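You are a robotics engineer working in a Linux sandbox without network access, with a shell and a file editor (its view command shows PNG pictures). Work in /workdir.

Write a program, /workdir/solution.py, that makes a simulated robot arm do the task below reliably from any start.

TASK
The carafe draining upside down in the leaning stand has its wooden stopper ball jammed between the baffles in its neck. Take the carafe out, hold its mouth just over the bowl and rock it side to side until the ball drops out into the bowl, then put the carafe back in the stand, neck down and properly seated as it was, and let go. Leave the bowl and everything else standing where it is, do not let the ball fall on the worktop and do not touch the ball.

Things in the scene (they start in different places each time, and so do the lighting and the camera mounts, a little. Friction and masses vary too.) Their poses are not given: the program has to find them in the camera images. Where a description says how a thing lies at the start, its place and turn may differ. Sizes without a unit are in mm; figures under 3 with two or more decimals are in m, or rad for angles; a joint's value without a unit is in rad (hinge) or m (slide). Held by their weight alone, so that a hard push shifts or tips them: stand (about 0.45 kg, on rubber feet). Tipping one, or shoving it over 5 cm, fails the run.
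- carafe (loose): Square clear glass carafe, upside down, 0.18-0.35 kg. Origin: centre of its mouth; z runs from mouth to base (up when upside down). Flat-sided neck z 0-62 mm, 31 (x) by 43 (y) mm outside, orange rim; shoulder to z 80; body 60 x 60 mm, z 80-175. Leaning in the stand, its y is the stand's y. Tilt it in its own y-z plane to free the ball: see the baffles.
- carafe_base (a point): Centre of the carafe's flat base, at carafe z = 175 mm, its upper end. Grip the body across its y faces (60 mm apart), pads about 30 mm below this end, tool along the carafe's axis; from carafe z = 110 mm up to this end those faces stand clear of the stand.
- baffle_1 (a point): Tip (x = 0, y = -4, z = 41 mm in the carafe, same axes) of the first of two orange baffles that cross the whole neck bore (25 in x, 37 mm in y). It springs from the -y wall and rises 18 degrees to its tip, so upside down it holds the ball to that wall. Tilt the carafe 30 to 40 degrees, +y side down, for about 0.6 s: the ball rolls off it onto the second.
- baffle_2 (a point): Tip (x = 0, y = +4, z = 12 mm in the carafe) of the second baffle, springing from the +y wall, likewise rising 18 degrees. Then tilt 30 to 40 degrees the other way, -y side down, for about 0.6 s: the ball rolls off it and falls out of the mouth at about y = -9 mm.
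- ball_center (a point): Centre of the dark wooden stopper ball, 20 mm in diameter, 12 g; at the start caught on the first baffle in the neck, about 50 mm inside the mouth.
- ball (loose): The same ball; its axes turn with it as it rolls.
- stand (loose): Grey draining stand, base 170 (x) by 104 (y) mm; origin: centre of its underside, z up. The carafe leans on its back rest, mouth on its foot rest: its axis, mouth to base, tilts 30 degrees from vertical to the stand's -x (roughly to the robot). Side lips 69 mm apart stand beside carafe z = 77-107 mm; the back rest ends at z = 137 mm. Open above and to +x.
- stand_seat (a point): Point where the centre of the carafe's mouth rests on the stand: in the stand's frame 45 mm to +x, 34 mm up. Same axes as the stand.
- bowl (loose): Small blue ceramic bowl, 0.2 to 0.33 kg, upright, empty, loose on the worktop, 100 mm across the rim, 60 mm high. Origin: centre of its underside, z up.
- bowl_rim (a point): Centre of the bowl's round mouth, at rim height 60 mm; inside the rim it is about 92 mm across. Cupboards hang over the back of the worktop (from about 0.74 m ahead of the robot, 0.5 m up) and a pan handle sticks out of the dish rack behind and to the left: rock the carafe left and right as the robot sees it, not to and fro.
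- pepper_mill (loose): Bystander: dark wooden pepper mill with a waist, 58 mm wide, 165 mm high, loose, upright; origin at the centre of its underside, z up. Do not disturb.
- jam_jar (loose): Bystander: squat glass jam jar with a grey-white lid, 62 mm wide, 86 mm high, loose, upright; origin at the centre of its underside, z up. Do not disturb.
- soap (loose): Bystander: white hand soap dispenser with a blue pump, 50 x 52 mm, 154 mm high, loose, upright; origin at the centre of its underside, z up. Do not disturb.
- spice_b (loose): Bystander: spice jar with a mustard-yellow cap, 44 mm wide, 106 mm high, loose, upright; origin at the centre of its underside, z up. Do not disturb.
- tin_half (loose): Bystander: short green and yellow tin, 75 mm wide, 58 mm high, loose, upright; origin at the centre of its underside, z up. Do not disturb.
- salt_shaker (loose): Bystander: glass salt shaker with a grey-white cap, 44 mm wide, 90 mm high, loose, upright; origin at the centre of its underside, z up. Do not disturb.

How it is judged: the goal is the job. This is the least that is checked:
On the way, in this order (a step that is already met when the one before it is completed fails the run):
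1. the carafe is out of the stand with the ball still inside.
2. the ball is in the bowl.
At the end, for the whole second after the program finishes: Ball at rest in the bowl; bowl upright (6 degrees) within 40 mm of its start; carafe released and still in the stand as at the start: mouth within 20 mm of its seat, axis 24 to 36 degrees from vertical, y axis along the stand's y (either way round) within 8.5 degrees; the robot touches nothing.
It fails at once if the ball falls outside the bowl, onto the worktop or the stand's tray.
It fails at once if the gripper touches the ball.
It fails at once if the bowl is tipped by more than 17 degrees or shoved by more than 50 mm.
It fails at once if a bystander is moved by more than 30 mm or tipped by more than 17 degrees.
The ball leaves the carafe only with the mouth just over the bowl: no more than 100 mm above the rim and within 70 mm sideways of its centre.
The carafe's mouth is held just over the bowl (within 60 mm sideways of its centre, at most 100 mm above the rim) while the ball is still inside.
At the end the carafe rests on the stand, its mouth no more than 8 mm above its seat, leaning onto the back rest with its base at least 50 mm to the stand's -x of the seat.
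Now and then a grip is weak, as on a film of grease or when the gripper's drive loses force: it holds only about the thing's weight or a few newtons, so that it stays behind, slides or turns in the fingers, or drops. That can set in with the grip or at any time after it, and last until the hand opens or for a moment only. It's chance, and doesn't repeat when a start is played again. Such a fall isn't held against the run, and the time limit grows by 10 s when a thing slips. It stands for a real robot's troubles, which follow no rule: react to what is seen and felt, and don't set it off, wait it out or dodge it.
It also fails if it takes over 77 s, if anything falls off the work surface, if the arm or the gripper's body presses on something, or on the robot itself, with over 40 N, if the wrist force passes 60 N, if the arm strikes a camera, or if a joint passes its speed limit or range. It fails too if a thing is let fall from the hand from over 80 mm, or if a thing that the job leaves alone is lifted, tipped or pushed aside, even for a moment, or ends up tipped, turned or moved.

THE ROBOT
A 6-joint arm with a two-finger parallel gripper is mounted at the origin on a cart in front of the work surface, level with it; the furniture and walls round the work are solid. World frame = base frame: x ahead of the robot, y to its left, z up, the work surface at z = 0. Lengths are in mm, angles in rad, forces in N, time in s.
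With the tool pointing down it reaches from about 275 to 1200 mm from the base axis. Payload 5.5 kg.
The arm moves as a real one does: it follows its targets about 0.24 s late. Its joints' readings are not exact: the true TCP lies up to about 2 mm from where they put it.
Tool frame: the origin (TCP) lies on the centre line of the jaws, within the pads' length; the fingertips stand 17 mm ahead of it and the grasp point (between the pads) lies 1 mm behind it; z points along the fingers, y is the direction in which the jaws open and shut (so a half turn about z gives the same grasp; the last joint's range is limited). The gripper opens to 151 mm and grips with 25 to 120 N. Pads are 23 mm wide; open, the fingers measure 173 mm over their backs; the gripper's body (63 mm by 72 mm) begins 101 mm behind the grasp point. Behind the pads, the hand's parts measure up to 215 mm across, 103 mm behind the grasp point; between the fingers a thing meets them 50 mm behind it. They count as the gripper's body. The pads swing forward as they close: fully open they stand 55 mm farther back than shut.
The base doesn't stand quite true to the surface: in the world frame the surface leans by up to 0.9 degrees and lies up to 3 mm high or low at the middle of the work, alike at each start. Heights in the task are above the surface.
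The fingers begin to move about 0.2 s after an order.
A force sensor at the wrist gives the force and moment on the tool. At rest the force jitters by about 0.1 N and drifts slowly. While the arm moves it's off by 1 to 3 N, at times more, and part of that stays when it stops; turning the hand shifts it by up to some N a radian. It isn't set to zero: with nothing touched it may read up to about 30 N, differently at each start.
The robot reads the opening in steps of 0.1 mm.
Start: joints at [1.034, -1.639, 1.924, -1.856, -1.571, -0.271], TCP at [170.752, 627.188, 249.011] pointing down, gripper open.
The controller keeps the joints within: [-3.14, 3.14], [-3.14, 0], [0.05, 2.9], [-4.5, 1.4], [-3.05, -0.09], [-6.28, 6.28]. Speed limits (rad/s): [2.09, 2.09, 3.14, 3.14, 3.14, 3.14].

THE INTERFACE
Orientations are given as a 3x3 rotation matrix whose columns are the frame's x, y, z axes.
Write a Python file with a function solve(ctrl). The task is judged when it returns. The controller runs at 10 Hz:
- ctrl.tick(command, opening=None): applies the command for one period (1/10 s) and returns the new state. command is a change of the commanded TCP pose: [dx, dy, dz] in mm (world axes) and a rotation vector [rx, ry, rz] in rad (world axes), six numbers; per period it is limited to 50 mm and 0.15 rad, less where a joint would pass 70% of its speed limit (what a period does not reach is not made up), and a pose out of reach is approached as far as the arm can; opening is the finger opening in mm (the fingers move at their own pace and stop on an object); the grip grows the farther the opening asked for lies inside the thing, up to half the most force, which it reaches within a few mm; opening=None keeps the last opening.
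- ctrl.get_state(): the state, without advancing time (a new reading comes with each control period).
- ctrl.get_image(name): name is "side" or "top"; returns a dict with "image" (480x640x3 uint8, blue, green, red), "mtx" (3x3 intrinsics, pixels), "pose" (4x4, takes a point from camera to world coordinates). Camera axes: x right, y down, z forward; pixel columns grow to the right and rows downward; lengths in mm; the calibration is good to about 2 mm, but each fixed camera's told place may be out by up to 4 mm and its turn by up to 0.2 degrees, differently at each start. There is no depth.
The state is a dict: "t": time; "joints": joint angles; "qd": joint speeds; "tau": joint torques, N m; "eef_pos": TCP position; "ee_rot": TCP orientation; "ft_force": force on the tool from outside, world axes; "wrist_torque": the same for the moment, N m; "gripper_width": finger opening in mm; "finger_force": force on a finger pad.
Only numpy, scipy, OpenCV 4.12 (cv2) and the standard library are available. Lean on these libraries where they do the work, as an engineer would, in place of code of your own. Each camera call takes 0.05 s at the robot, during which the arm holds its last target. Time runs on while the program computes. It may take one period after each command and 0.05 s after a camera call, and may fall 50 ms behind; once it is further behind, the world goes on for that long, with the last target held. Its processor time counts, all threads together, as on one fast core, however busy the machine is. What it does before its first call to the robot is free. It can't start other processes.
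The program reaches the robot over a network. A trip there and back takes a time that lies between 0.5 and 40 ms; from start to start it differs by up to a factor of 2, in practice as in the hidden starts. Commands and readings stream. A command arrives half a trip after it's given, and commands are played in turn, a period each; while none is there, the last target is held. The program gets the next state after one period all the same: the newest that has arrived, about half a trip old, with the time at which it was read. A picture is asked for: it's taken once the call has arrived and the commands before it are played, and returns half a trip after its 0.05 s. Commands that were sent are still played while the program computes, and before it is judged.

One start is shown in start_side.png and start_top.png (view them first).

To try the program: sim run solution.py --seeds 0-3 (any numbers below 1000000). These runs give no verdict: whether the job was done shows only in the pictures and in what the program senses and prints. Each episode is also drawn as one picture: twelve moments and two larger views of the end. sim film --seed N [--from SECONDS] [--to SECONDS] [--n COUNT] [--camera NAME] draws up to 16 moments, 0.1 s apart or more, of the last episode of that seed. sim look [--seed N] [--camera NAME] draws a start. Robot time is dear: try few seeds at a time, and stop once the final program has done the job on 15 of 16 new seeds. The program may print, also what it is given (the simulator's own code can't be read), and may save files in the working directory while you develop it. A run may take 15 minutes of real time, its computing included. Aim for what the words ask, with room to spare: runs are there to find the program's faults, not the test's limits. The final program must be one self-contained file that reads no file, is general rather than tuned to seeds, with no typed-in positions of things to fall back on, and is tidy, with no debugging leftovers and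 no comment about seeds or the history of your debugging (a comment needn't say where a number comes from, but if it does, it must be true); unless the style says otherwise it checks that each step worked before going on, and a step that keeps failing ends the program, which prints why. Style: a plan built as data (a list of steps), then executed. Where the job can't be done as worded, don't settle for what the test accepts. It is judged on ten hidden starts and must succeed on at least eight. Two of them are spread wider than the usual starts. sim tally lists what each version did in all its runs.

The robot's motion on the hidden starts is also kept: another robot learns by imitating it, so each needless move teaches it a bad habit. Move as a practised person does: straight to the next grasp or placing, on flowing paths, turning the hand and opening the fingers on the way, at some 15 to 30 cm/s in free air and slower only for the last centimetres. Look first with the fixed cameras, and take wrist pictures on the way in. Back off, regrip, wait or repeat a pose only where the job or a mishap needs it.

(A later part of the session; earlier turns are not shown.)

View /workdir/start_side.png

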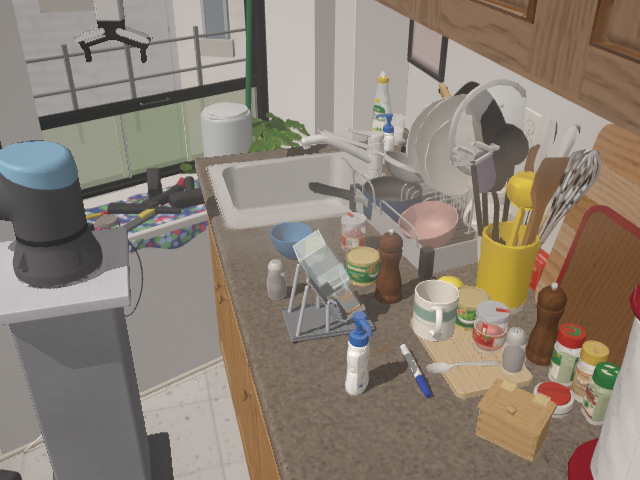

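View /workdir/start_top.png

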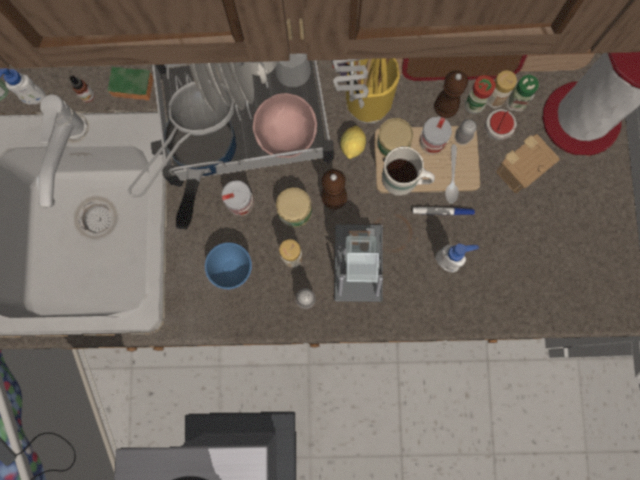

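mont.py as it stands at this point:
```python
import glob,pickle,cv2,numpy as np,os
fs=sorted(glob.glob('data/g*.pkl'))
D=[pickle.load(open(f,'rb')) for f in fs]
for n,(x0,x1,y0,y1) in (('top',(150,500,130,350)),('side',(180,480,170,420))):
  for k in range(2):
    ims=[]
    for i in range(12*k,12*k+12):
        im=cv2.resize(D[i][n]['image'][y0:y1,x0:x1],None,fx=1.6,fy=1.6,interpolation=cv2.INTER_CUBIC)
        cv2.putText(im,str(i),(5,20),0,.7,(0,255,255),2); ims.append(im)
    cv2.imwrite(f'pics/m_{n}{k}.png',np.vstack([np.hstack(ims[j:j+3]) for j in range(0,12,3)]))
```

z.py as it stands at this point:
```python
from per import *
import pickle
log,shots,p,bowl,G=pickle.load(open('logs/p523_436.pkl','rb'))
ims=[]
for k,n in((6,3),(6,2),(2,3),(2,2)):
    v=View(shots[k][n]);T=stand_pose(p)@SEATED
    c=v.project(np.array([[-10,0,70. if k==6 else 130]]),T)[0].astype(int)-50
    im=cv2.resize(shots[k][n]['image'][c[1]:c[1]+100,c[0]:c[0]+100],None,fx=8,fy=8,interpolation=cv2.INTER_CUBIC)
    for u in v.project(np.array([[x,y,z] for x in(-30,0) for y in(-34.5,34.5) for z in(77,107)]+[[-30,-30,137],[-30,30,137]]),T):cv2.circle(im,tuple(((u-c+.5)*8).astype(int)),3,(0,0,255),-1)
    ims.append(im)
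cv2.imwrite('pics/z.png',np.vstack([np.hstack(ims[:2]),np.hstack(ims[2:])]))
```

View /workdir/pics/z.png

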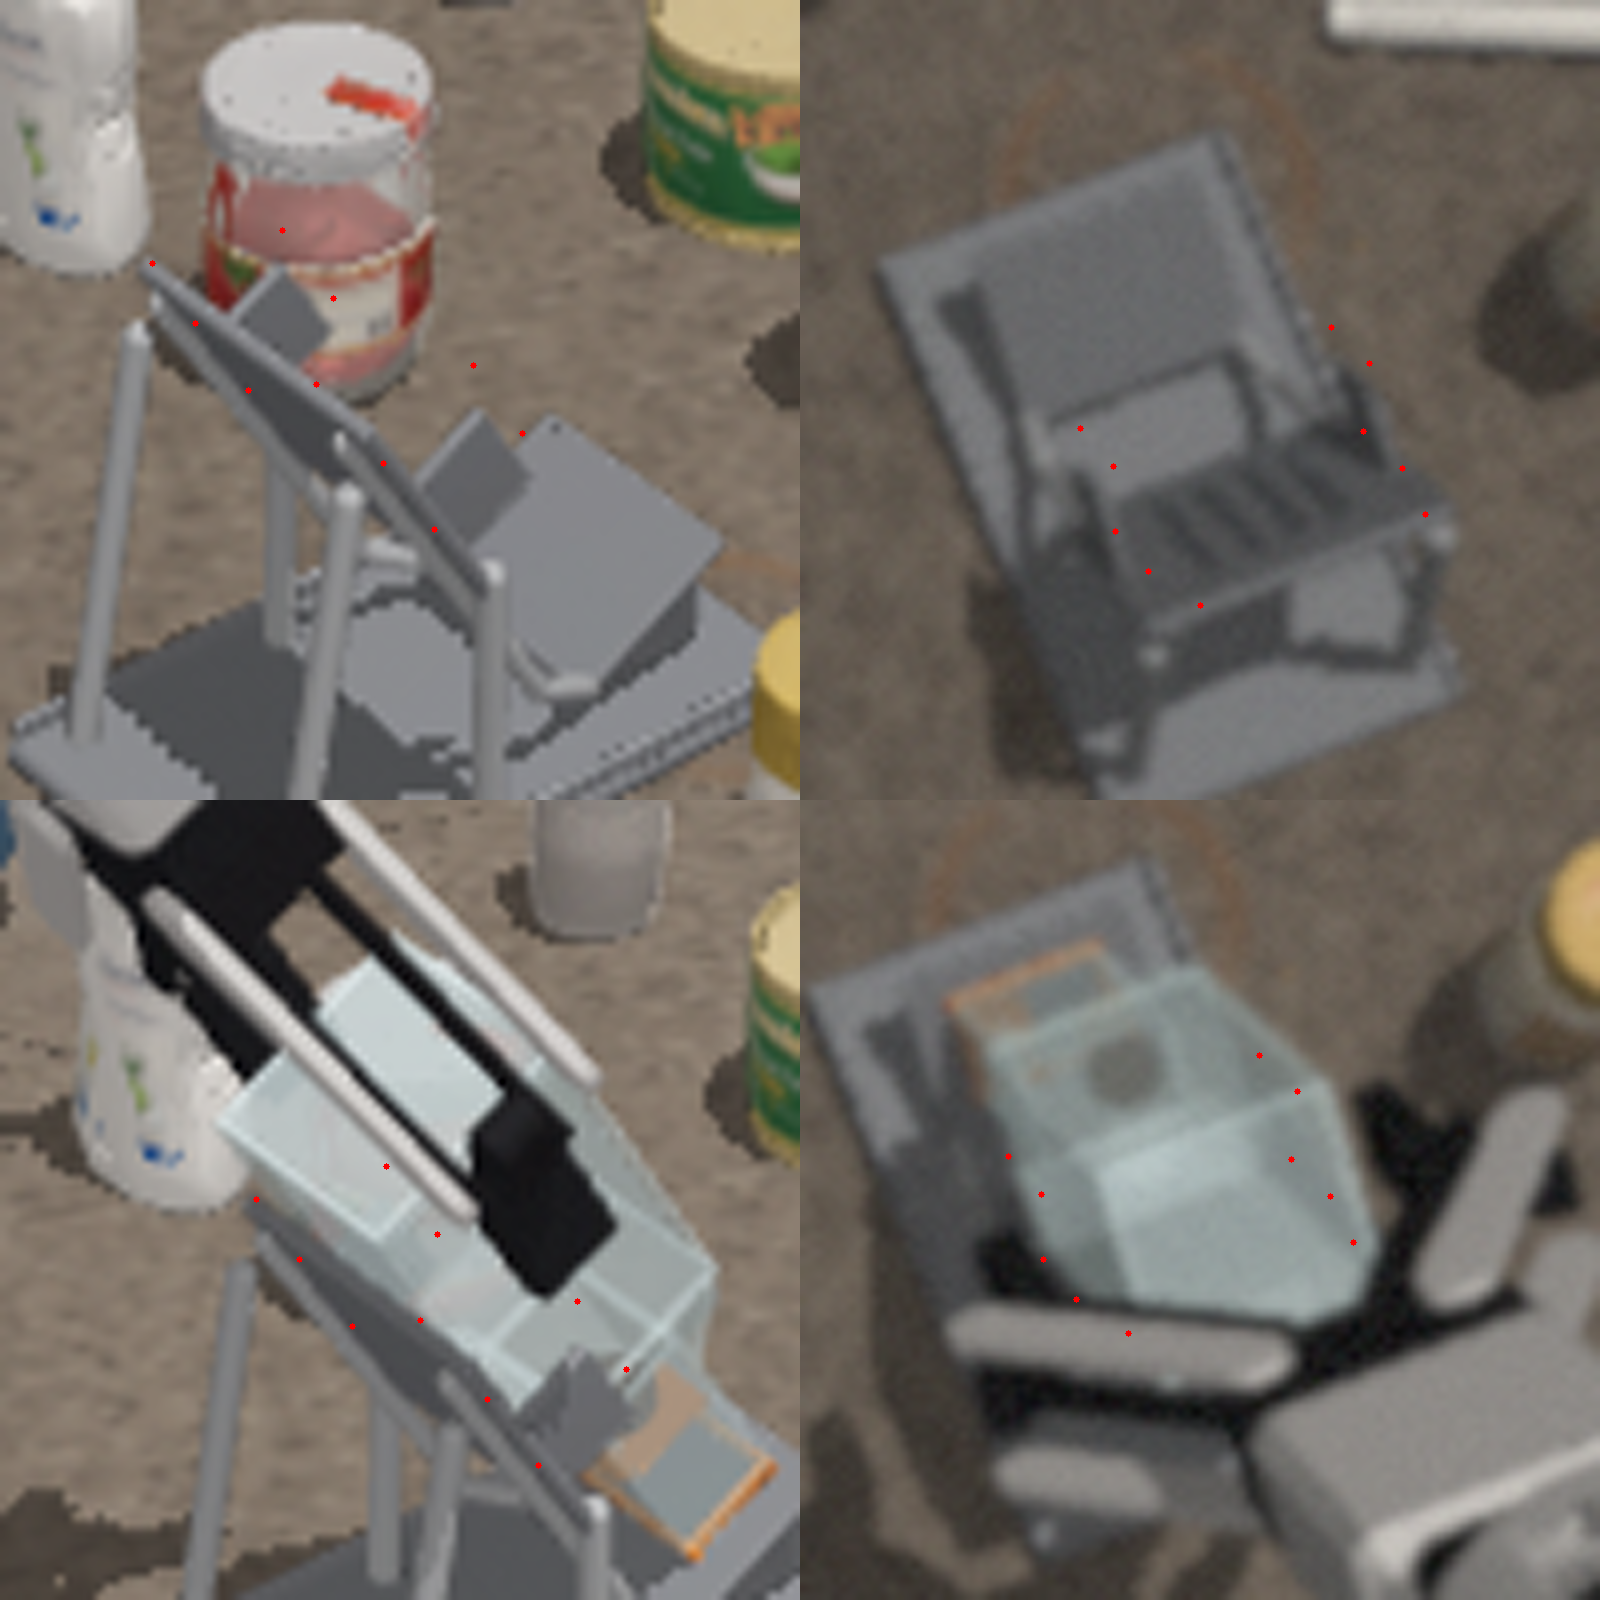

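```bash
cd /workdir; cat > solution.py <<'E'
"""Free the stopper ball from the draining carafe into the bowl and put the carafe back.

Poses are 4x4 matrices in the world frame; lengths are in mm and angles in rad.
The job is the list PLAN at the end of this file; solve() executes it.
"""
from collections import deque, namedtuple

import cv2
import numpy as np
from scipy.optimize import differential_evolution
from scipy.spatial.transform import Rotation, Slerp

cv2.setNumThreads(1)


# ---------------------------------------------------------------- geometry

def frame(pos=(0, 0, 0), yaw=0.0, pitch=0.0, roll=0.0):
    """A pose, or a stack of poses if any argument is an array."""
    pos = np.asarray(pos, float)
    angles = np.stack(np.broadcast_arrays(yaw, pitch, roll), -1).astype(float)
    rot = Rotation.from_euler("ZYX", angles.reshape(-1, 3)).as_matrix()
    pose = np.zeros(np.broadcast_shapes(pos.shape[:-1], angles.shape[:-1]) + (4, 4))
    pose[..., :3, :3] = rot.reshape(angles.shape[:-1] + (3, 3))
    pose[..., :3, 3] = pos
    pose[..., 3, 3] = 1
    return pose


def apply(pose, points):
    return points @ np.swapaxes(pose[..., :3, :3], -1, -2) + pose[..., None, :3, 3]


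def raised(pose, height):
    return frame((0, 0, height)) @ pose


def grid(*axes):
    return np.stack(np.meshgrid(*axes, indexing="ij"), -1).astype(float)


def interpolate(knots, poses, at):
    out = frame(np.stack([np.interp(at, knots, x) for x in poses[:, :3, 3].T], -1))
    out[:, :3, :3] = Slerp(knots, Rotation.from_matrix(poses[:, :3, :3]))(at).as_matrix()
    return out


def line(start, end, count=10):
    return interpolate([0, 1], np.array([start, end]), np.linspace(0, 1, count + 1)[1:])


def box_edges(half_x, half_y, low, high, ends=True):
    """Edges of a box as (from, to, normal of one face, normal of the other)."""
    ex, ey, ez = np.eye(3)
    edges = []
    for a in (-1, 1):
        for b in (-1, 1):
            edges.append(([a * half_x, b * half_y, low], [a * half_x, b * half_y, high], a * ex, b * ey))
        for z, normal in ((low, -ez), (high, ez)) if ends else ():
            edges.append(([a * half_x, -half_y, z], [a * half_x, half_y, z], a * ex, normal))
            edges.append(([-half_x, a * half_y, z], [half_x, a * half_y, z], a * ey, normal))
    return np.array(edges, float)


# ---------------------------------------------------------------- the things, the room, the job

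SEATED = frame((45, 0, 34), pitch=np.radians(-30))      # the carafe in the stand's frame
CARAFE_EDGES = np.concatenate([box_edges(30, 30, 80, 175), box_edges(15.5, 21.5, 0, 62, ends=False)])
CARAFE_RIM = np.concatenate([grid([-14, 14], np.linspace(-16, 16, 5), [1.5]).reshape(-1, 3),
                             grid(np.linspace(-10, 10, 4), [-20, 20], [1.5]).reshape(-1, 3)])
TRAY_EDGES = box_edges(85, 52, 3, 10)
RIM_HEIGHT = 60
WORKTOP = grid(np.arange(260, 860, 4), np.arange(-800, 300, 4), [0])[:, :, 0]    # searched area

# Fixed furniture. The elbow swings back towards a wall that runs obliquely on the robot's left.
WALL_NORMAL = np.array([-0.379, 0.925, 0])
ELBOW_LIMIT = 300           # of the elbow's centre, along WALL_NORMAL
WRIST_LIMIT = 665           # of the wrist's centre, along x, short of the cupboards
PAN_HANDLE = [(x, -12, 22, 150) for x in range(605, 720, 20)]     # posts: x, y, radius, height
LOW_THINGS = 110            # no other thing near the bowl is taller

OPEN, SHUT = 80, 45         # finger openings
CARRY_HEIGHT = 195          # of the mouth, above every bystander
ROCK_ANGLE = np.radians(37)
ROCK_DWELL = 0.7
FAST, BRISK, SLOW, CREEP = 280, 170, 75, 28       # mm/s
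PERIOD = 0.1


class Setback(Exception):
    """A step did not work. `remedy` names the steps to do before going on; None ends the job."""

    def __init__(self, reason, remedy=None):
        super().__init__(reason)
        self.remedy = remedy


# ---------------------------------------------------------------- vision

def blur(image, sigma):
    return cv2.GaussianBlur(image, (0, 0), sigma)


def sample(image, pixels):
    table = pixels.reshape(-1, pixels.shape[-2], 2).astype(np.float32)
    return cv2.remap(image, table, None, cv2.INTER_LINEAR).reshape(pixels.shape[:-1] + image.shape[2:])


class View:
    """A picture with its projection; `shift` corrects the camera's told place."""

    def __init__(self, shot, shift=(0, 0, 0), around=None):
        pose = frame(shift) @ np.asarray(shot["pose"])
        self.axes, self.eye = pose[:3, :3], pose[:3, 3]
        self.matrix = np.asarray(shot["mtx"]) @ np.linalg.inv(pose)[:3]
        image = shot["image"]
        if around is not None:
            corner = np.round(self.project(around[None])[0]) - 110
            image = cv2.getRectSubPix(image, (221, 221), tuple(corner + 110))
            self.matrix[:2] -= np.outer(corner, self.matrix[2])
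        blue, green, red = cv2.split(image.astype(np.float32))
        self.grey = (blue + green + red) / 3
        scale = 150 / (self.grey + 30)
        self.cyan = (0.7 * green + 0.3 * blue - red) * scale
        self.blue = (blue - green) * scale
        self.red = (red - green) * scale

    def project(self, points, pose=np.eye(4)):
        h = apply(self.matrix @ pose, points)
        return h[..., :2] / h[..., 2:]

    def plan(self, feature, height):
        """The feature as it would lie on the worktop's grid at a height."""
        return sample(feature, self.project(WORKTOP + (0, 0, height)))

    def slopes(self, sigma):
        channels = [60 * np.log(self.grey + 20), self.cyan]
        return cv2.merge([cv2.Sobel(blur(c, sigma), -1, dx, 1 - dx, scale=sigma ** 0.5 / 8)
                          for c in channels for dx in (1, 0)])


def edge_match(view, slopes, edges, near):
    """A function that scores poses (close to `near`) by how well the edges lie on the picture's."""
    eye = apply(np.linalg.inv(near), view.eye[None])[0]
    points, inward, outline = [], [], []
    for start, end, face_a, face_b in edges:
        facing = int(face_a @ (eye - start) > 0) + int(face_b @ (eye - start) > 0)
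        if not facing:
            continue
        a, b, inside = view.project(np.array([start, end, start - face_a - face_b]), near)
        normal = np.array([b[1] - a[1], a[0] - b[0]])
        normal *= np.sign(normal @ (inside - a)) / np.linalg.norm(normal)
        count = int(np.linalg.norm(end - start) / 7)
        points.append(start + np.outer((np.arange(count) + 0.5) / count, end - start))
        inward += [normal] * count
        outline += [facing == 1] * count
    points, (nx, ny), outline = np.concatenate(points), np.float32(inward).T, np.float32(outline)

    def score(poses):
        s = sample(slopes, view.project(points, poses))
        contrast = np.abs(s[..., 0] * nx + s[..., 1] * ny)
        cooler = s[..., 2] * nx + s[..., 3] * ny        # glass and stand are less red than the room
        return (contrast / (contrast + 4) + outline * cooler / (np.abs(cooler) + 4)).mean(-1)
    return score


def carafe_match(view, slopes, near, sigma):
    edges = edge_match(view, slopes, CARAFE_EDGES, near)
    orange = blur(view.red, sigma) - blur(view.red, sigma + 2)

    def score(poses):
        rim = sample(orange, view.project(CARAFE_RIM, poses))
        return edges(poses) + 0.2 * (rim / (np.abs(rim) + 6)).mean(-1)
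    return score


def maximise(score, guess, span, rounds=14, crowd=12):
    guess, span = np.asarray(guess, float), np.asarray(span, float)
    best = differential_evolution(lambda x: -score(x.T), list(zip(guess - span, guess + span)),
                                  x0=guess, popsize=crowd, maxiter=rounds, tol=0, polish=False,
                                  vectorized=True, updating="deferred", seed=0)
    return best.x, -best.fun


def planar(xy_yaw):
    return frame(xy_yaw * (1, 1, 0), yaw=xy_yaw[..., 2])


def peak(scores):
    index = np.unravel_index(scores.argmax(), scores.shape)
    return index, scores[index]


def matched(plan, inside, outside):
    return cv2.filter2D(plan, -1, np.float32(inside / inside.sum() - outside / outside.sum()))


KERNEL = grid(np.arange(-120, 121, 4), np.arange(-120, 121, 4))


def find_bowl(top):
    radius = np.linalg.norm(KERNEL, axis=-1)
    blue = np.clip((top.plan(top.cyan, RIM_HEIGHT) - 20) / 15, 0, 1)
    index, score = peak(matched(blue, radius < 50, (radius > 50) & (radius < 62)))
    if score < 0.5:
        raise Setback("the bowl is not to be seen")
    return WORKTOP[index]


def guess_stand(top):
    """Place and yaw of the best grey 170 x 104 mm rectangle on the brown worktop."""
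    cyan = top.plan(blur(top.cyan, 1), 10)
    grey = np.clip((cyan - np.percentile(cyan[30:110, 50:200], 40)) / 14, 0, 1.5) * (cyan < 35)
    yaws, scores = np.radians(np.arange(-60, 61, 8)), []
    for yaw in yaws:
        beyond = (np.abs(KERNEL @ frame(yaw=yaw)[:2, :2]) - (85, 52)).max(-1)
        scores.append(matched(np.float32(grey), beyond < 0, (beyond > 2) & (beyond < 20)))
    (turn, *index), _ = peak(np.array(scores))
    return WORKTOP[tuple(index)] + (0, 0, yaws[turn])


def fit_stand(view, place, stages):
    """Refine x, y and yaw of the stand with the carafe seated in it."""
    for sigma, span in stages:
        slopes = view.slopes(sigma)
        carafe = carafe_match(view, slopes, planar(place) @ SEATED, sigma)
        tray = edge_match(view, slopes, TRAY_EDGES, planar(place))

        def score(places):
            poses = planar(places)
            return 0.6 * carafe(poses @ SEATED) + 0.4 * tray(poses)
        place, quality = maximise(score, place, span, rounds=18)
    return place, quality


def find_post(views, colour, heights):
    """Where an upright thing stands that has the colour at these heights in both views."""
    seen = [np.mean([view.plan(blur(np.float32(colour(view)), 2), h) for h in heights], 0) for view in views]
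    reachable = WORKTOP[..., 0] < 770
    index, _ = peak(blur((seen[0] + 0.1) * (seen[1] + 0.1), 2) * reachable)
    return WORKTOP[index][:2]


def slid(motion):
    """A slide along the carafe's x and z and a turn about its y, as the pads allow."""
    pivot = frame((0, 0, 100))
    return pivot @ frame(motion[..., [0, 0, 1]] * (1, 0, 1), pitch=motion[..., 2]) @ np.linalg.inv(pivot)


def fit_slide(view, expected):
    """The carafe's pose, given that it may have slid or turned in its own x-z plane."""
    fine = view.slopes(0.8)

    def refine(guess):
        match = carafe_match(view, fine, expected @ slid(guess), 0.8)
        return maximise(lambda m: match(expected @ slid(m)), guess, (4, 4, 0.06), rounds=10)

    motion, quality = refine(np.zeros(3))
    if quality < 0.45 or np.abs(motion / (4, 4, 0.06)).max() > 0.7:
        coarse = view.slopes(2)
        for turn in (-0.3, 0.0, 0.3, 0.6):
            centre = np.array([-40 * turn, -18, turn])
            match = carafe_match(view, coarse, expected @ slid(centre), 2)
            guess, _ = maximise(lambda m: match(expected @ slid(m)), centre, (25, 32, 0.2), crowd=25)
            motion, quality = max((motion, quality), refine(guess), key=lambda fit: fit[1])
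    return motion, quality


def ball_in_bowl(top, bowl):
    """True if the ball is seen in the bowl, False if the bowl is seen empty, None if it is hidden."""
    across = np.arange(-44, 45, 2)
    patch = grid(across, across, [0])[:, :, 0]
    cyan = sample(top.cyan, top.project(patch + bowl + (0, 0, 30)))
    radius = np.linalg.norm(patch, axis=-1)
    spot = radius[12:-12, 12:-12]
    brown = cv2.filter2D(np.float32(cyan < 5), -1, np.float32((spot < 7) / (spot < 7).sum()))
    ring = (spot > 14) & (spot < 19)
    blue_round = cv2.filter2D(np.float32(cyan > 20), -1, np.float32(ring / ring.sum()))
    if ((brown > 0.6) & (blue_round > 0.7) & (radius < 32)).any():
        return True
    return False if (cyan[radius < 32] > 20).mean() > 0.97 else None


# ---------------------------------------------------------------- the arm

def arm_model(tool):
    """Base and shoulder angles, elbow centre and wrist centre for tool poses."""
    upper, fore, offset = 612.7, 571.55, 174.15
    axis = tool[..., :3, 2]
    wrist = tool[..., :3, 3] - 382 * axis
    x, y = wrist[..., 0], wrist[..., 1]
    pan = np.arctan2(y, x) - np.arcsin(np.minimum(offset / np.hypot(x, y), 1))
    ahead = np.stack([np.cos(pan), np.sin(pan), 0 * pan], -1)
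    left = np.cross((0, 0, 1), ahead)
    link = np.cross(axis, left)
    forearm_end = wrist - 119.85 * link / np.linalg.norm(link, axis=-1, keepdims=True)
    out, up = (forearm_end * ahead).sum(-1), forearm_end[..., 2] - 180.7
    reach = np.hypot(out, up)
    lift = np.arctan2(up, out) + np.arccos(np.clip((reach ** 2 + upper ** 2 - fore ** 2) / (2 * reach * upper), -1, 1))
    elbow = upper * np.cos(lift)[..., None] * ahead + 176 * left
    return np.stack([pan, lift], -1), elbow, wrist


def room(tool):
    """How far the arm keeps inside its limits towards the wall and the cupboards."""
    _, elbow, wrist = arm_model(tool)
    return np.minimum(ELBOW_LIMIT - elbow @ WALL_NORMAL, WRIST_LIMIT - wrist[..., 0])


def leaned_clear(poses, grip=np.eye(4)):
    """The poses, each leaned about its origin just enough for the tool at `grip` to have room."""
    leans = frame(pitch=np.radians(sorted(range(-45, 46), key=abs)))
    options = np.repeat(poses[:, None], len(leans), 1)
    options[..., :3, :3] = leans[:, :3, :3] @ options[..., :3, :3]
    return options[np.arange(len(poses)), np.minimum(room(options @ grip), 0).argmax(1)]


class Arm:
    """Streams tool poses through a moving average, so that one move flows into the next."""
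    BLEND = 5           # periods averaged
    LAG = 3             # periods until the arm has caught up

    def __init__(self, ctrl):
        self.ctrl = ctrl
        self.opening = None
        self.holding = False
        self.sent = self.pose()
        self.aims = deque([self.sent] * self.BLEND, self.BLEND)
        self.forces = deque([ctrl.get_state()["ft_force"]], 4)

    def pose(self):
        state = self.ctrl.get_state()
        pose = frame(state["eef_pos"])
        pose[:3, :3] = state["ee_rot"]
        return pose

    @property
    def aim(self):
        return self.aims[-1]

    def tick(self, aim):
        self.aims.append(aim)
        aims = np.array(self.aims)
        target = frame(aims[:, :3, 3].mean(0))
        target[:3, :3] = Rotation.from_matrix(aims[:, :3, :3]).mean().as_matrix()
        turn = Rotation.from_matrix(target[:3, :3] @ self.sent[:3, :3].T).as_rotvec()
        state = self.ctrl.tick(np.r_[target[:3, 3] - self.sent[:3, 3], turn], self.opening)
        self.sent = target
        self.forces.append(state["ft_force"])
        if self.holding and state["gripper_width"] < 52:
            self.holding = False
            raise Setback("the carafe slipped out of the fingers", ["let go", "find carafe", "reach", "grasp", "lift"])
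        return state

    def timed(self, poses, speed):
        """The path through the poses, a pose for each period."""
        poses = np.array([self.aim, *poses])
        turns = Rotation.from_matrix(poses[:, :3, :3])
        spans = np.max([np.linalg.norm(np.diff(poses[:, :3, 3], axis=0), axis=1) / speed,
                        (turns[1:] * turns[:-1].inv()).magnitude() / 0.95,
                        np.abs(np.diff(arm_model(poses)[0], axis=0)).max(1) / 1.1], 0)
        times = np.r_[0, np.cumsum(spans + 1e-6)]
        return interpolate(times, poses, np.linspace(0, times[-1], int(np.ceil(times[-1] / PERIOD)) + 1)[1:])

    def move(self, poses, speed):
        for pose in self.timed(poses, speed):
            self.tick(pose)

    def hold(self, seconds):
        for _ in range(round(seconds / PERIOD)):
            self.tick(self.aim)

    def settle(self):
        self.hold((self.BLEND - 1 + self.LAG) * PERIOD)

    def feel_along(self, legs, limit):
        """Follow (poses, speed) legs to a stop; on a push over `limit`, halt and return that force."""
        free = np.mean(self.forces, 0)
        for poses, speed in [*legs, (None, None)]:
            for pose in self.timed(poses, speed) if speed else [self.aim] * (self.BLEND + 1):
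                push = self.tick(pose)["ft_force"] - free
                if np.linalg.norm(push) > limit:
                    self.aims.extend([raised(self.pose(), 1.5)] * self.BLEND)
                    self.hold(self.LAG * PERIOD)
                    return push
        return None


# ---------------------------------------------------------------- planning

def choose_grip(carafe):
    """The tool in the carafe's frame: along its axis, or as nearly so as the wall allows."""
    for slant in np.radians(np.arange(0, 45, 2)):
        depth = min(37, (42 - 30 * np.sin(slant)) / np.cos(slant))      # keeps the base off the palm
        grip = frame((0, 0, 175 - depth), pitch=slant, roll=np.pi)
        if room(np.array([carafe, carafe @ ENTRY, raised(carafe, 90)]) @ grip).min() >= 0:
            return grip
    raise Setback("the arm has no room to grip the carafe")


ENTRY = frame((8, 0, 52))       # the carafe before it slides between the lips, from its seated pose
CARAFE_HULL = np.concatenate([grid([-15.5, 15.5], [-21.5, 21.5], [0, 20, 40, 62]).reshape(-1, 3),
                              grid([-30, 0, 30], [-30, 30], [80, 100, 125, 150, 175]).reshape(-1, 3)])
HAND_HULL = np.array([(x, side * y, z) for side in (-1, 1) for x in (-18, 18)
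                      for y, z in ((42, 17), (48, -10), (68, -30), (68, -55), (55, -100))], float)


def choose_rocking(bowl, grip, posts):
    """The carafe's pose midway through the rocking: low, upright and square, but clear of everything."""
    options = grid(np.arange(88, 146, 7), np.radians([-20, -10, 0, 10, 20]),
                   np.radians(np.arange(-32, 17, 4))).reshape(-1, 3)
    height, yaw, pitch = options.T
    poses = frame(bowl + np.outer(height, (0, 0, 1)), yaw, pitch)
    rocked = poses[:, None] @ frame(roll=np.linspace(-1, 1, 7) * ROCK_ANGLE)
    fits = np.minimum(room(rocked @ grip).min(1), room(raised(poses, 60) @ grip)) >= 0
    if not fits.any():
        raise Setback("the arm has no room to rock the carafe over the bowl")
    points = apply(rocked[fits], np.concatenate([CARAFE_HULL, apply(grip, HAND_HULL)])).astype(np.float32)
    x, y, z = np.moveaxis(points, -1, 0)
    gap = np.maximum(55 - np.hypot(x - bowl[0], y - bowl[1]), z - LOW_THINGS)
    for post_x, post_y, radius, top in posts:
        gap = np.minimum(gap, np.maximum(np.hypot(x - post_x, y - post_y) - radius, z - top))
    cost = (height + 60 * np.abs(yaw) + 150 * np.abs(pitch))[fits] + 20 * np.maximum(18 - gap.min((1, 2)), 0)
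    return poses[fits][cost.argmin()]


def sweep(start, end):
    """A path that swings round the robot's base and arches a little on the way."""
    poses = line(start, end, 20)
    along = np.linspace(0, 1, 21)[1:]
    a, b = (complex(*pose[:2, 3]) for pose in (start, end))
    place = (abs(a) + (abs(b) - abs(a)) * along) * np.exp(1j * (np.angle(a) + np.angle(b / a) * along))
    poses[:, 0, 3], poses[:, 1, 3] = place.real, place.imag
    poses[:, 2, 3] += 0.05 * abs(b - a) * np.sin(np.pi * along ** 2)
    return leaned_clear(poses)


# ---------------------------------------------------------------- the steps

class Job:
    def __init__(self, ctrl):
        self.ctrl = ctrl
        self.arm = Arm(ctrl)
        self.shifts = {"top": np.zeros(3), "side": np.zeros(3)}
        self.seat = None            # the carafe's pose when seated
        self.carafe = None          # its pose while it is not held
        self.grip = None            # the tool in the carafe's frame
        self.bowl = None
        self.posts = None           # tall things to keep clear of
        self.rocking = None
        self.ball_seen = False

    def view(self, name, around=None):
        return View(self.ctrl.get_image(name), self.shifts[name], around)

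    def held(self, tool):
        return tool @ np.linalg.inv(self.grip)

    def path(self, goal):
        """Tool poses that take the carafe's mouth straight to the goal."""
        return leaned_clear(line(self.held(self.arm.aim), goal), self.grip) @ self.grip

    def track(self):
        """Look how the carafe sits in the fingers; True if it has moved in them."""
        before = self.arm.pose()
        shot = self.ctrl.get_image("side")
        expected = self.held(line(before, self.arm.pose(), 4)[0])
        motion, quality = fit_slide(View(shot, self.shifts["side"], middle(expected)), expected)
        moved = quality > 0.35 and np.abs(motion / (3.5, 3.5, 0.04)).max() > 1
        print("track", self.ctrl.get_state()["t"], motion.round(3), round(quality, 2), moved)
        if moved:
            self.grip = np.linalg.inv(slid(motion)) @ self.grip
        return moved

    def survey(self):
        shots = {name: self.ctrl.get_image(name) for name in self.shifts}
        top, side = View(shots["top"]), View(shots["side"])
        guess = guess_stand(top)
        centre = middle(planar(guess) @ SEATED)
        from_top, quality = fit_stand(View(shots["top"], around=centre), guess,
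                                      [(2, (16, 16, 0.2)), (0.7, (4, 4, 0.05))])
        from_side, _ = fit_stand(View(shots["side"], around=centre), from_top,
                                 [(2, (16, 24, 0.04)), (0.7, (4, 5, 0.04))])
        if quality < 0.4:
            raise Setback("the carafe is not to be seen in its stand")
        place = from_top + (from_side - from_top) * (0.5, 0.22, 0.35)
        self.shifts = {"top": (place - from_top) * (1, 1, 0), "side": (place - from_side) * (1, 1, 0)}
        stand = planar(place)
        self.seat = self.carafe = stand @ SEATED
        self.bowl = find_bowl(top) + self.shifts["top"]
        mill = find_post((top, side), lambda v: (v.red > 22) & (v.grey < 90), (30, 60, 90, 120, 140))
        soap = find_post((top, side), lambda v: (v.blue > 50), (115, 125, 135, 145))
        back_rest = apply(stand, grid([-60, -30], [-25, 25], [0]).reshape(-1, 3))
        self.posts = [(*mill, 30, 168), (*soap, 45, 157), *[(x, y, 25, 145) for x, y, _ in back_rest], *PAN_HANDLE]
        print("survey", place.round(2), (from_side - from_top).round(2), round(quality, 2), self.bowl.round(), mill, soap)

    def reach(self):
        self.grip = choose_grip(self.carafe)
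        grasp = self.carafe @ self.grip
        self.arm.opening = OPEN
        self.arm.move(sweep(self.arm.aim, raised(grasp, 85)), FAST)
        self.arm.move([raised(grasp, 25)], BRISK)
        if self.arm.feel_along([([grasp], SLOW)], 12) is not None:
            raise Setback("the hand met something on its way down", ["let go", "find carafe", "reach"])

    def grasp(self):
        self.arm.opening = SHUT
        self.arm.hold(0.5)
        state = self.ctrl.get_state()
        if not 55 < state["gripper_width"] < 64:
            raise Setback(f"the fingers shut to {state['gripper_width']:.0f} mm, not on the carafe's flat sides",
                          ["let go", "find carafe", "reach", "grasp"])
        self.arm.holding = True
        # The held carafe ties the side camera to the hand.
        pose = self.held(self.arm.pose())
        view = self.view("side", middle(pose))
        match = carafe_match(view, view.slopes(0.8), pose, 0.8)
        offset, quality = maximise(lambda x: match(frame(x @ view.axes[:, :2].T) @ pose), (0, 0), (5, 5), rounds=8)
        self.shifts["side"] = self.shifts["side"] - view.axes[:, :2] @ offset
        print("grasp", np.degrees(np.arcsin(-self.grip[0, 2])).round(), offset.round(1), round(quality, 2), state["finger_force"])

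    def lift(self):
        self.arm.move(self.path(raised(self.carafe, 15)), SLOW)
        self.arm.move(self.path(raised(self.carafe, 110)), BRISK)
        if self.track():
            raise Setback("the carafe slid in the fingers as it was lifted",
                          ["insert", "let go", "find carafe", "reach", "grasp", "lift"])
        self.arm.move(self.path(self.aloft(self.carafe)), FAST)

    @staticmethod
    def aloft(pose):
        return raised(pose, CARRY_HEIGHT - pose[2, 3])

    def carry(self):
        self.rocking = choose_rocking(self.bowl, self.grip, self.posts)
        print("rock", self.rocking[2, 3], Rotation.from_matrix(self.rocking[:3, :3]).as_euler("ZYX", degrees=True).round())
        self.arm.move(self.path(self.aloft(self.rocking)), FAST)

    def rock(self):
        for side in (-1, 1):
            if self.track():
                self.rocking = choose_rocking(self.bowl, self.grip, self.posts)
            self.arm.move(self.path(self.rocking @ frame(roll=side * ROCK_ANGLE)), FAST)
            self.arm.hold(ROCK_DWELL)
        self.arm.move(self.path(self.aloft(self.rocking)), FAST)

    def carry_back(self):
        self.arm.move(self.path(self.aloft(self.seat)), FAST)
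        self.track()

    def insert(self):
        self.arm.move(self.path(self.seat @ ENTRY), BRISK)
        self.track()
        goal = leaned_clear(self.seat[None], self.grip)[0]
        gap = 2 + 25 * np.linalg.norm(goal[:3, 2] - self.seat[:3, 2])
        near, goal = goal @ frame((5, 0, 11 + gap)), raised(goal, gap)
        push = self.arm.feel_along([([near @ self.grip], SLOW), ([goal @ self.grip], CREEP)], 7)
        self.carafe = self.held(self.arm.aim)
        miss = np.linalg.norm(self.carafe[:3, 3] - goal[:3, 3])
        print("insert", push, round(miss, 1))
        if miss > 12:
            raise Setback(f"the carafe caught on the stand {miss:.0f} mm short of its seat", ["insert"])

    def let_go(self):
        self.arm.holding = False
        self.arm.opening = OPEN
        self.arm.hold(0.3)
        self.arm.move(leaned_clear(line(self.arm.aim, raised(self.arm.aim, 90))), BRISK)
        self.arm.settle()

    def find_carafe(self):
        motion, quality = fit_slide(self.view("side", middle(self.seat)), self.seat)
        print("find", motion.round(3), round(quality, 2))
        if quality < 0.35:
            raise Setback("the carafe is not in the stand")
        self.carafe = self.seat @ slid(motion)

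    def check(self):
        print("ball", ball_in_bowl(self.view("top", self.bowl), self.bowl))


def middle(carafe):
    return apply(carafe, np.array([[0, 0, 85.0]]))[0]


Step = namedtuple("Step", "name action")
PLAN = [
    Step("survey", Job.survey),
    Step("reach", Job.reach),
    Step("grasp", Job.grasp),
    Step("lift", Job.lift),
    Step("carry", Job.carry),
    Step("rock", Job.rock),
    Step("carry back", Job.carry_back),
    Step("insert", Job.insert),
    Step("let go", Job.let_go),
    Step("find carafe", Job.find_carafe),
    Step("check", Job.check),
]


def solve(ctrl):
    job = Job(ctrl)
    steps = {step.name: step for step in PLAN}
    todo, setbacks = deque(PLAN), 0
    while todo:
        step = todo.popleft()
        try:
            step.action(job)
        except Setback as setback:
            setbacks += 1
            print(f"{ctrl.get_state()['t']:.1f} {step.name}: {setback}")
            if setback.remedy is None or setbacks > 4:
                print("giving up")
                return
            todo.extendleft(steps[name] for name in reversed(setback.remedy))
    print("done")
E
cat > devtail.py <<'E'

import pickle as _pk, time as _tm
_solve=solve
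class _Log:
    def __init__(s,c):
        s.c=c;s.name=f'/workdir/logs/r{_tm.time():.3f}.pkl';s.f=open(s.name,'wb');print(s.name)
    def put(s,*a): _pk.dump(a,s.f);s.f.flush()
    def tick(s,cmd,opening=None):
        st=s.c.tick(cmd,opening);s.put('tick',np.array(cmd),opening,st);return st
    def get_state(s): return s.c.get_state()
    def get_image(s,n):
        a=s.c.get_state();im=s.c.get_image(n);s.put('img',n,im,a,s.c.get_state());return im
def solve(ctrl): _solve(_Log(ctrl))
E
cat > t7.py <<'E'
from solution import *
import glob,pickle,time
D=[pickle.load(open(f,'rb')) for f in sorted(glob.glob('data/g*.pkl'))]
class C:
    def __init__(s,d):s.d=d
    def get_state(s):return s.d['s']
    def get_image(s,n):return s.d[n]
ims=[]
for i,d in enumerate(D):
    j=Job(C(d));t=time.process_time();j.survey();t1=time.process_time()
    g=choose_grip(j.seat);r=choose_rocking(j.bowl,g,j.posts)
    print('   ',i,round(t1-t,2),round(time.process_time()-t1,2),'slant',np.degrees(np.arcsin(-g[0,2])).round(),r[2,3],Rotation.from_matrix(r[:3,:3]).as_euler('ZYX',degrees=True).round(),ball_in_bowl(View(d['top'],j.shifts['top'],j.bowl),j.bowl))
    v=View(d['top'],j.shifts['top']);im=d['top']['image'].copy()
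    for x,y,rad,h in j.posts+[(*j.bowl[:2],50,60)]:
        a=np.linspace(0,6.28,30);cv2.polylines(im,[v.project(np.c_[x+rad*np.cos(a),y+rad*np.sin(a),0*a+h]).round().astype(np.int32)],1,(0,255,255))
    ims.append(im[130:350,150:500])
cv2.imwrite('pics/z.png',np.vstack([np.hstack(ims[j:j+4]) for j in range(0,24,4)]))
E
OMP_NUM_THREADS=1 python3 t7.py
```

View /workdir/pics/z.png

```text
survey [ 5.2407e+02 -4.3639e+02  3.6000e-01] [  5.25 -10.77   0.  ] 0.7 [447. -58.   0.] [ 692. -360.] [ 492. -208.]
    0 0.54 0.02 slant -0.0 116.0 [0. 4. 0.] False
survey [ 5.1164e+02 -1.4230e+02 -3.7000e-01] [-4.26  1.22  0.04] 0.65 [ 614. -340.    0.] [ 680. -136.] [ 716. -276.]
    1 0.4 0.02 slant 26.0 116.0 [  0. -20.   0.] False
survey [ 4.7236e+02 -3.0139e+02 -1.7000e-01] [0.21 5.81 0.01] 0.61 [468. -23.   0.] [ 592. -104.] [ 528. -524.]
    2 0.37 0.02 slant 10.0 109.0 [0. 0. 0.] False
survey [ 4.7510e+02 -4.1431e+02  7.0000e-02] [ 2.26 -2.05  0.  ] 0.68 [ 545. -172.    0.] [ 632. -368.] [ 584. -280.]
    3 0.36 0.02 slant -0.0 144.0 [0. 0. 0.] False
survey [ 4.7288e+02 -2.0835e+02 -3.3000e-01] [ 3.45 -0.26  0.02] 0.64 [ 590. -304.    0.] [ 696. -364.] [ 640. -124.]
    4 0.44 0.02 slant 28.0 116.0 [  0. -16.   0.] False
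survey [ 4.9649e+02 -1.9065e+02 -3.3000e-01] [-1.63  8.05  0.01] 0.68 [ 567. -422.    0.] [ 668. -264.] [ 648. -176.]
    5 0.4 0.03 slant 26.0 116.0 [  0. -12.   0.] False
survey [ 5.0503e+02 -2.3123e+02 -1.0000e-01] [5.15 6.51 0.02] 0.57 [ 643. -279.    0.] [ 564. -356.] [ 456. -404.]
    6 0.49 0.02 slant 18.0 144.0 [ 10. -24.  -0.] False
survey [ 5.1718e+02 -2.8772e+02 -2.2000e-01] [-2.78  3.16 -0.01] 0.58 [547. -43.   0.] [640. -96.] [ 492. -548.]
    7 0.5 0.03 slant 6.0 109.0 [0. 0. 0.] False
survey [ 5.3920e+02 -1.7265e+02  2.3000e-01] [ 4.13 -4.16 -0.  ] 0.64 [ 454. -441.    0.] [ 676. -144.] [ 552. -520.]
    8 0.43 0.05 slant 12.0 109.0 [0. 0. 0.] False
survey [ 5.4651e+02 -3.1079e+02  2.1000e-01] [-8.4   3.12 -0.02] 0.67 [588. -63.   0.] [ 688. -208.] [ 648. -276.]
    9 0.41 0.03 slant -0.0 144.0 [-20.  -8.   0.] False
survey [ 5.6911e+02 -2.1043e+02 -2.7000e-01] [0.86 7.98 0.04] 0.61 [ 616. -346.    0.] [ 672. -116.] [ 696. -276.]
    10 0.43 0.04 slant 10.0 130.0 [ 0. -4.  0.] False
survey [ 5.4422e+02 -2.0844e+02 -3.7000e-01] [7.28 8.74 0.02] 0.68 [ 588. -354.    0.] [ 680. -148.] [ 684. -320.]
    11 0.43 0.04 slant 16.0 116.0 [ 0. -4.  0.] False
survey [ 5.3023e+02 -3.1750e+02 -2.6000e-01] [-4.47 -3.23 -0.01] 0.61 [498.  -1.   0.] [ 540. -412.] [ 684. -232.]
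    12 0.42 0.03 slant -0.0 109.0 [0. 0. 0.] False
survey [ 4.9060e+02 -4.2631e+02 -2.0000e-01] [-1.89  1.53 -0.02] 0.67 [ 583. -144.    0.] [ 616. -336.] [ 416. -276.]
    13 0.41 0.03 slant -0.0 109.0 [0. 0. 0.] False
survey [ 5.5905e+02 -2.7574e+02  2.9000e-01] [ -0.55 -10.3   -0.02] 0.61 [444. -14.   0.] [ 660. -164.] [ 428. -196.]
    14 0.33 0.02 slant -0.0 116.0 [0. 4. 0.] False
survey [ 5.5254e+02 -1.3043e+02 -3.6000e-01] [ 1.04 -1.09 -0.  ] 0.59 [ 469. -372.    0.] [ 668. -244.] [ 532. -508.]
    15 0.9 0.09 slant 20.0 116.0 [0. 0. 0.] False
survey [ 4.9576e+02 -3.9161e+02 -1.2000e-01] [2.99 1.72 0.02] 0.61 [ 449. -184.    0.] [ 596. -296.] [ 592. -200.]
    16 0.49 0.02 slant -0.0 109.0 [-10.   0.   0.] False
Traceback (most recent call last):
  File "/workdir/t7.py", line 10, in <module>
    j=Job(C(d));t=time.process_time();j.survey();t1=time.process_time()
                                      ~~~~~~~~^^
  File "/workdir/solution.py", line 490, in survey
    self.bowl = find_bowl(top) + self.shifts["top"]
                ~~~~~~~~~^^^^^
  File "/workdir/solution.py", line 206, in find_bowl
    raise Setback("the bowl is not to be seen")
solution.Setback: the bowl is not to be seen
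```

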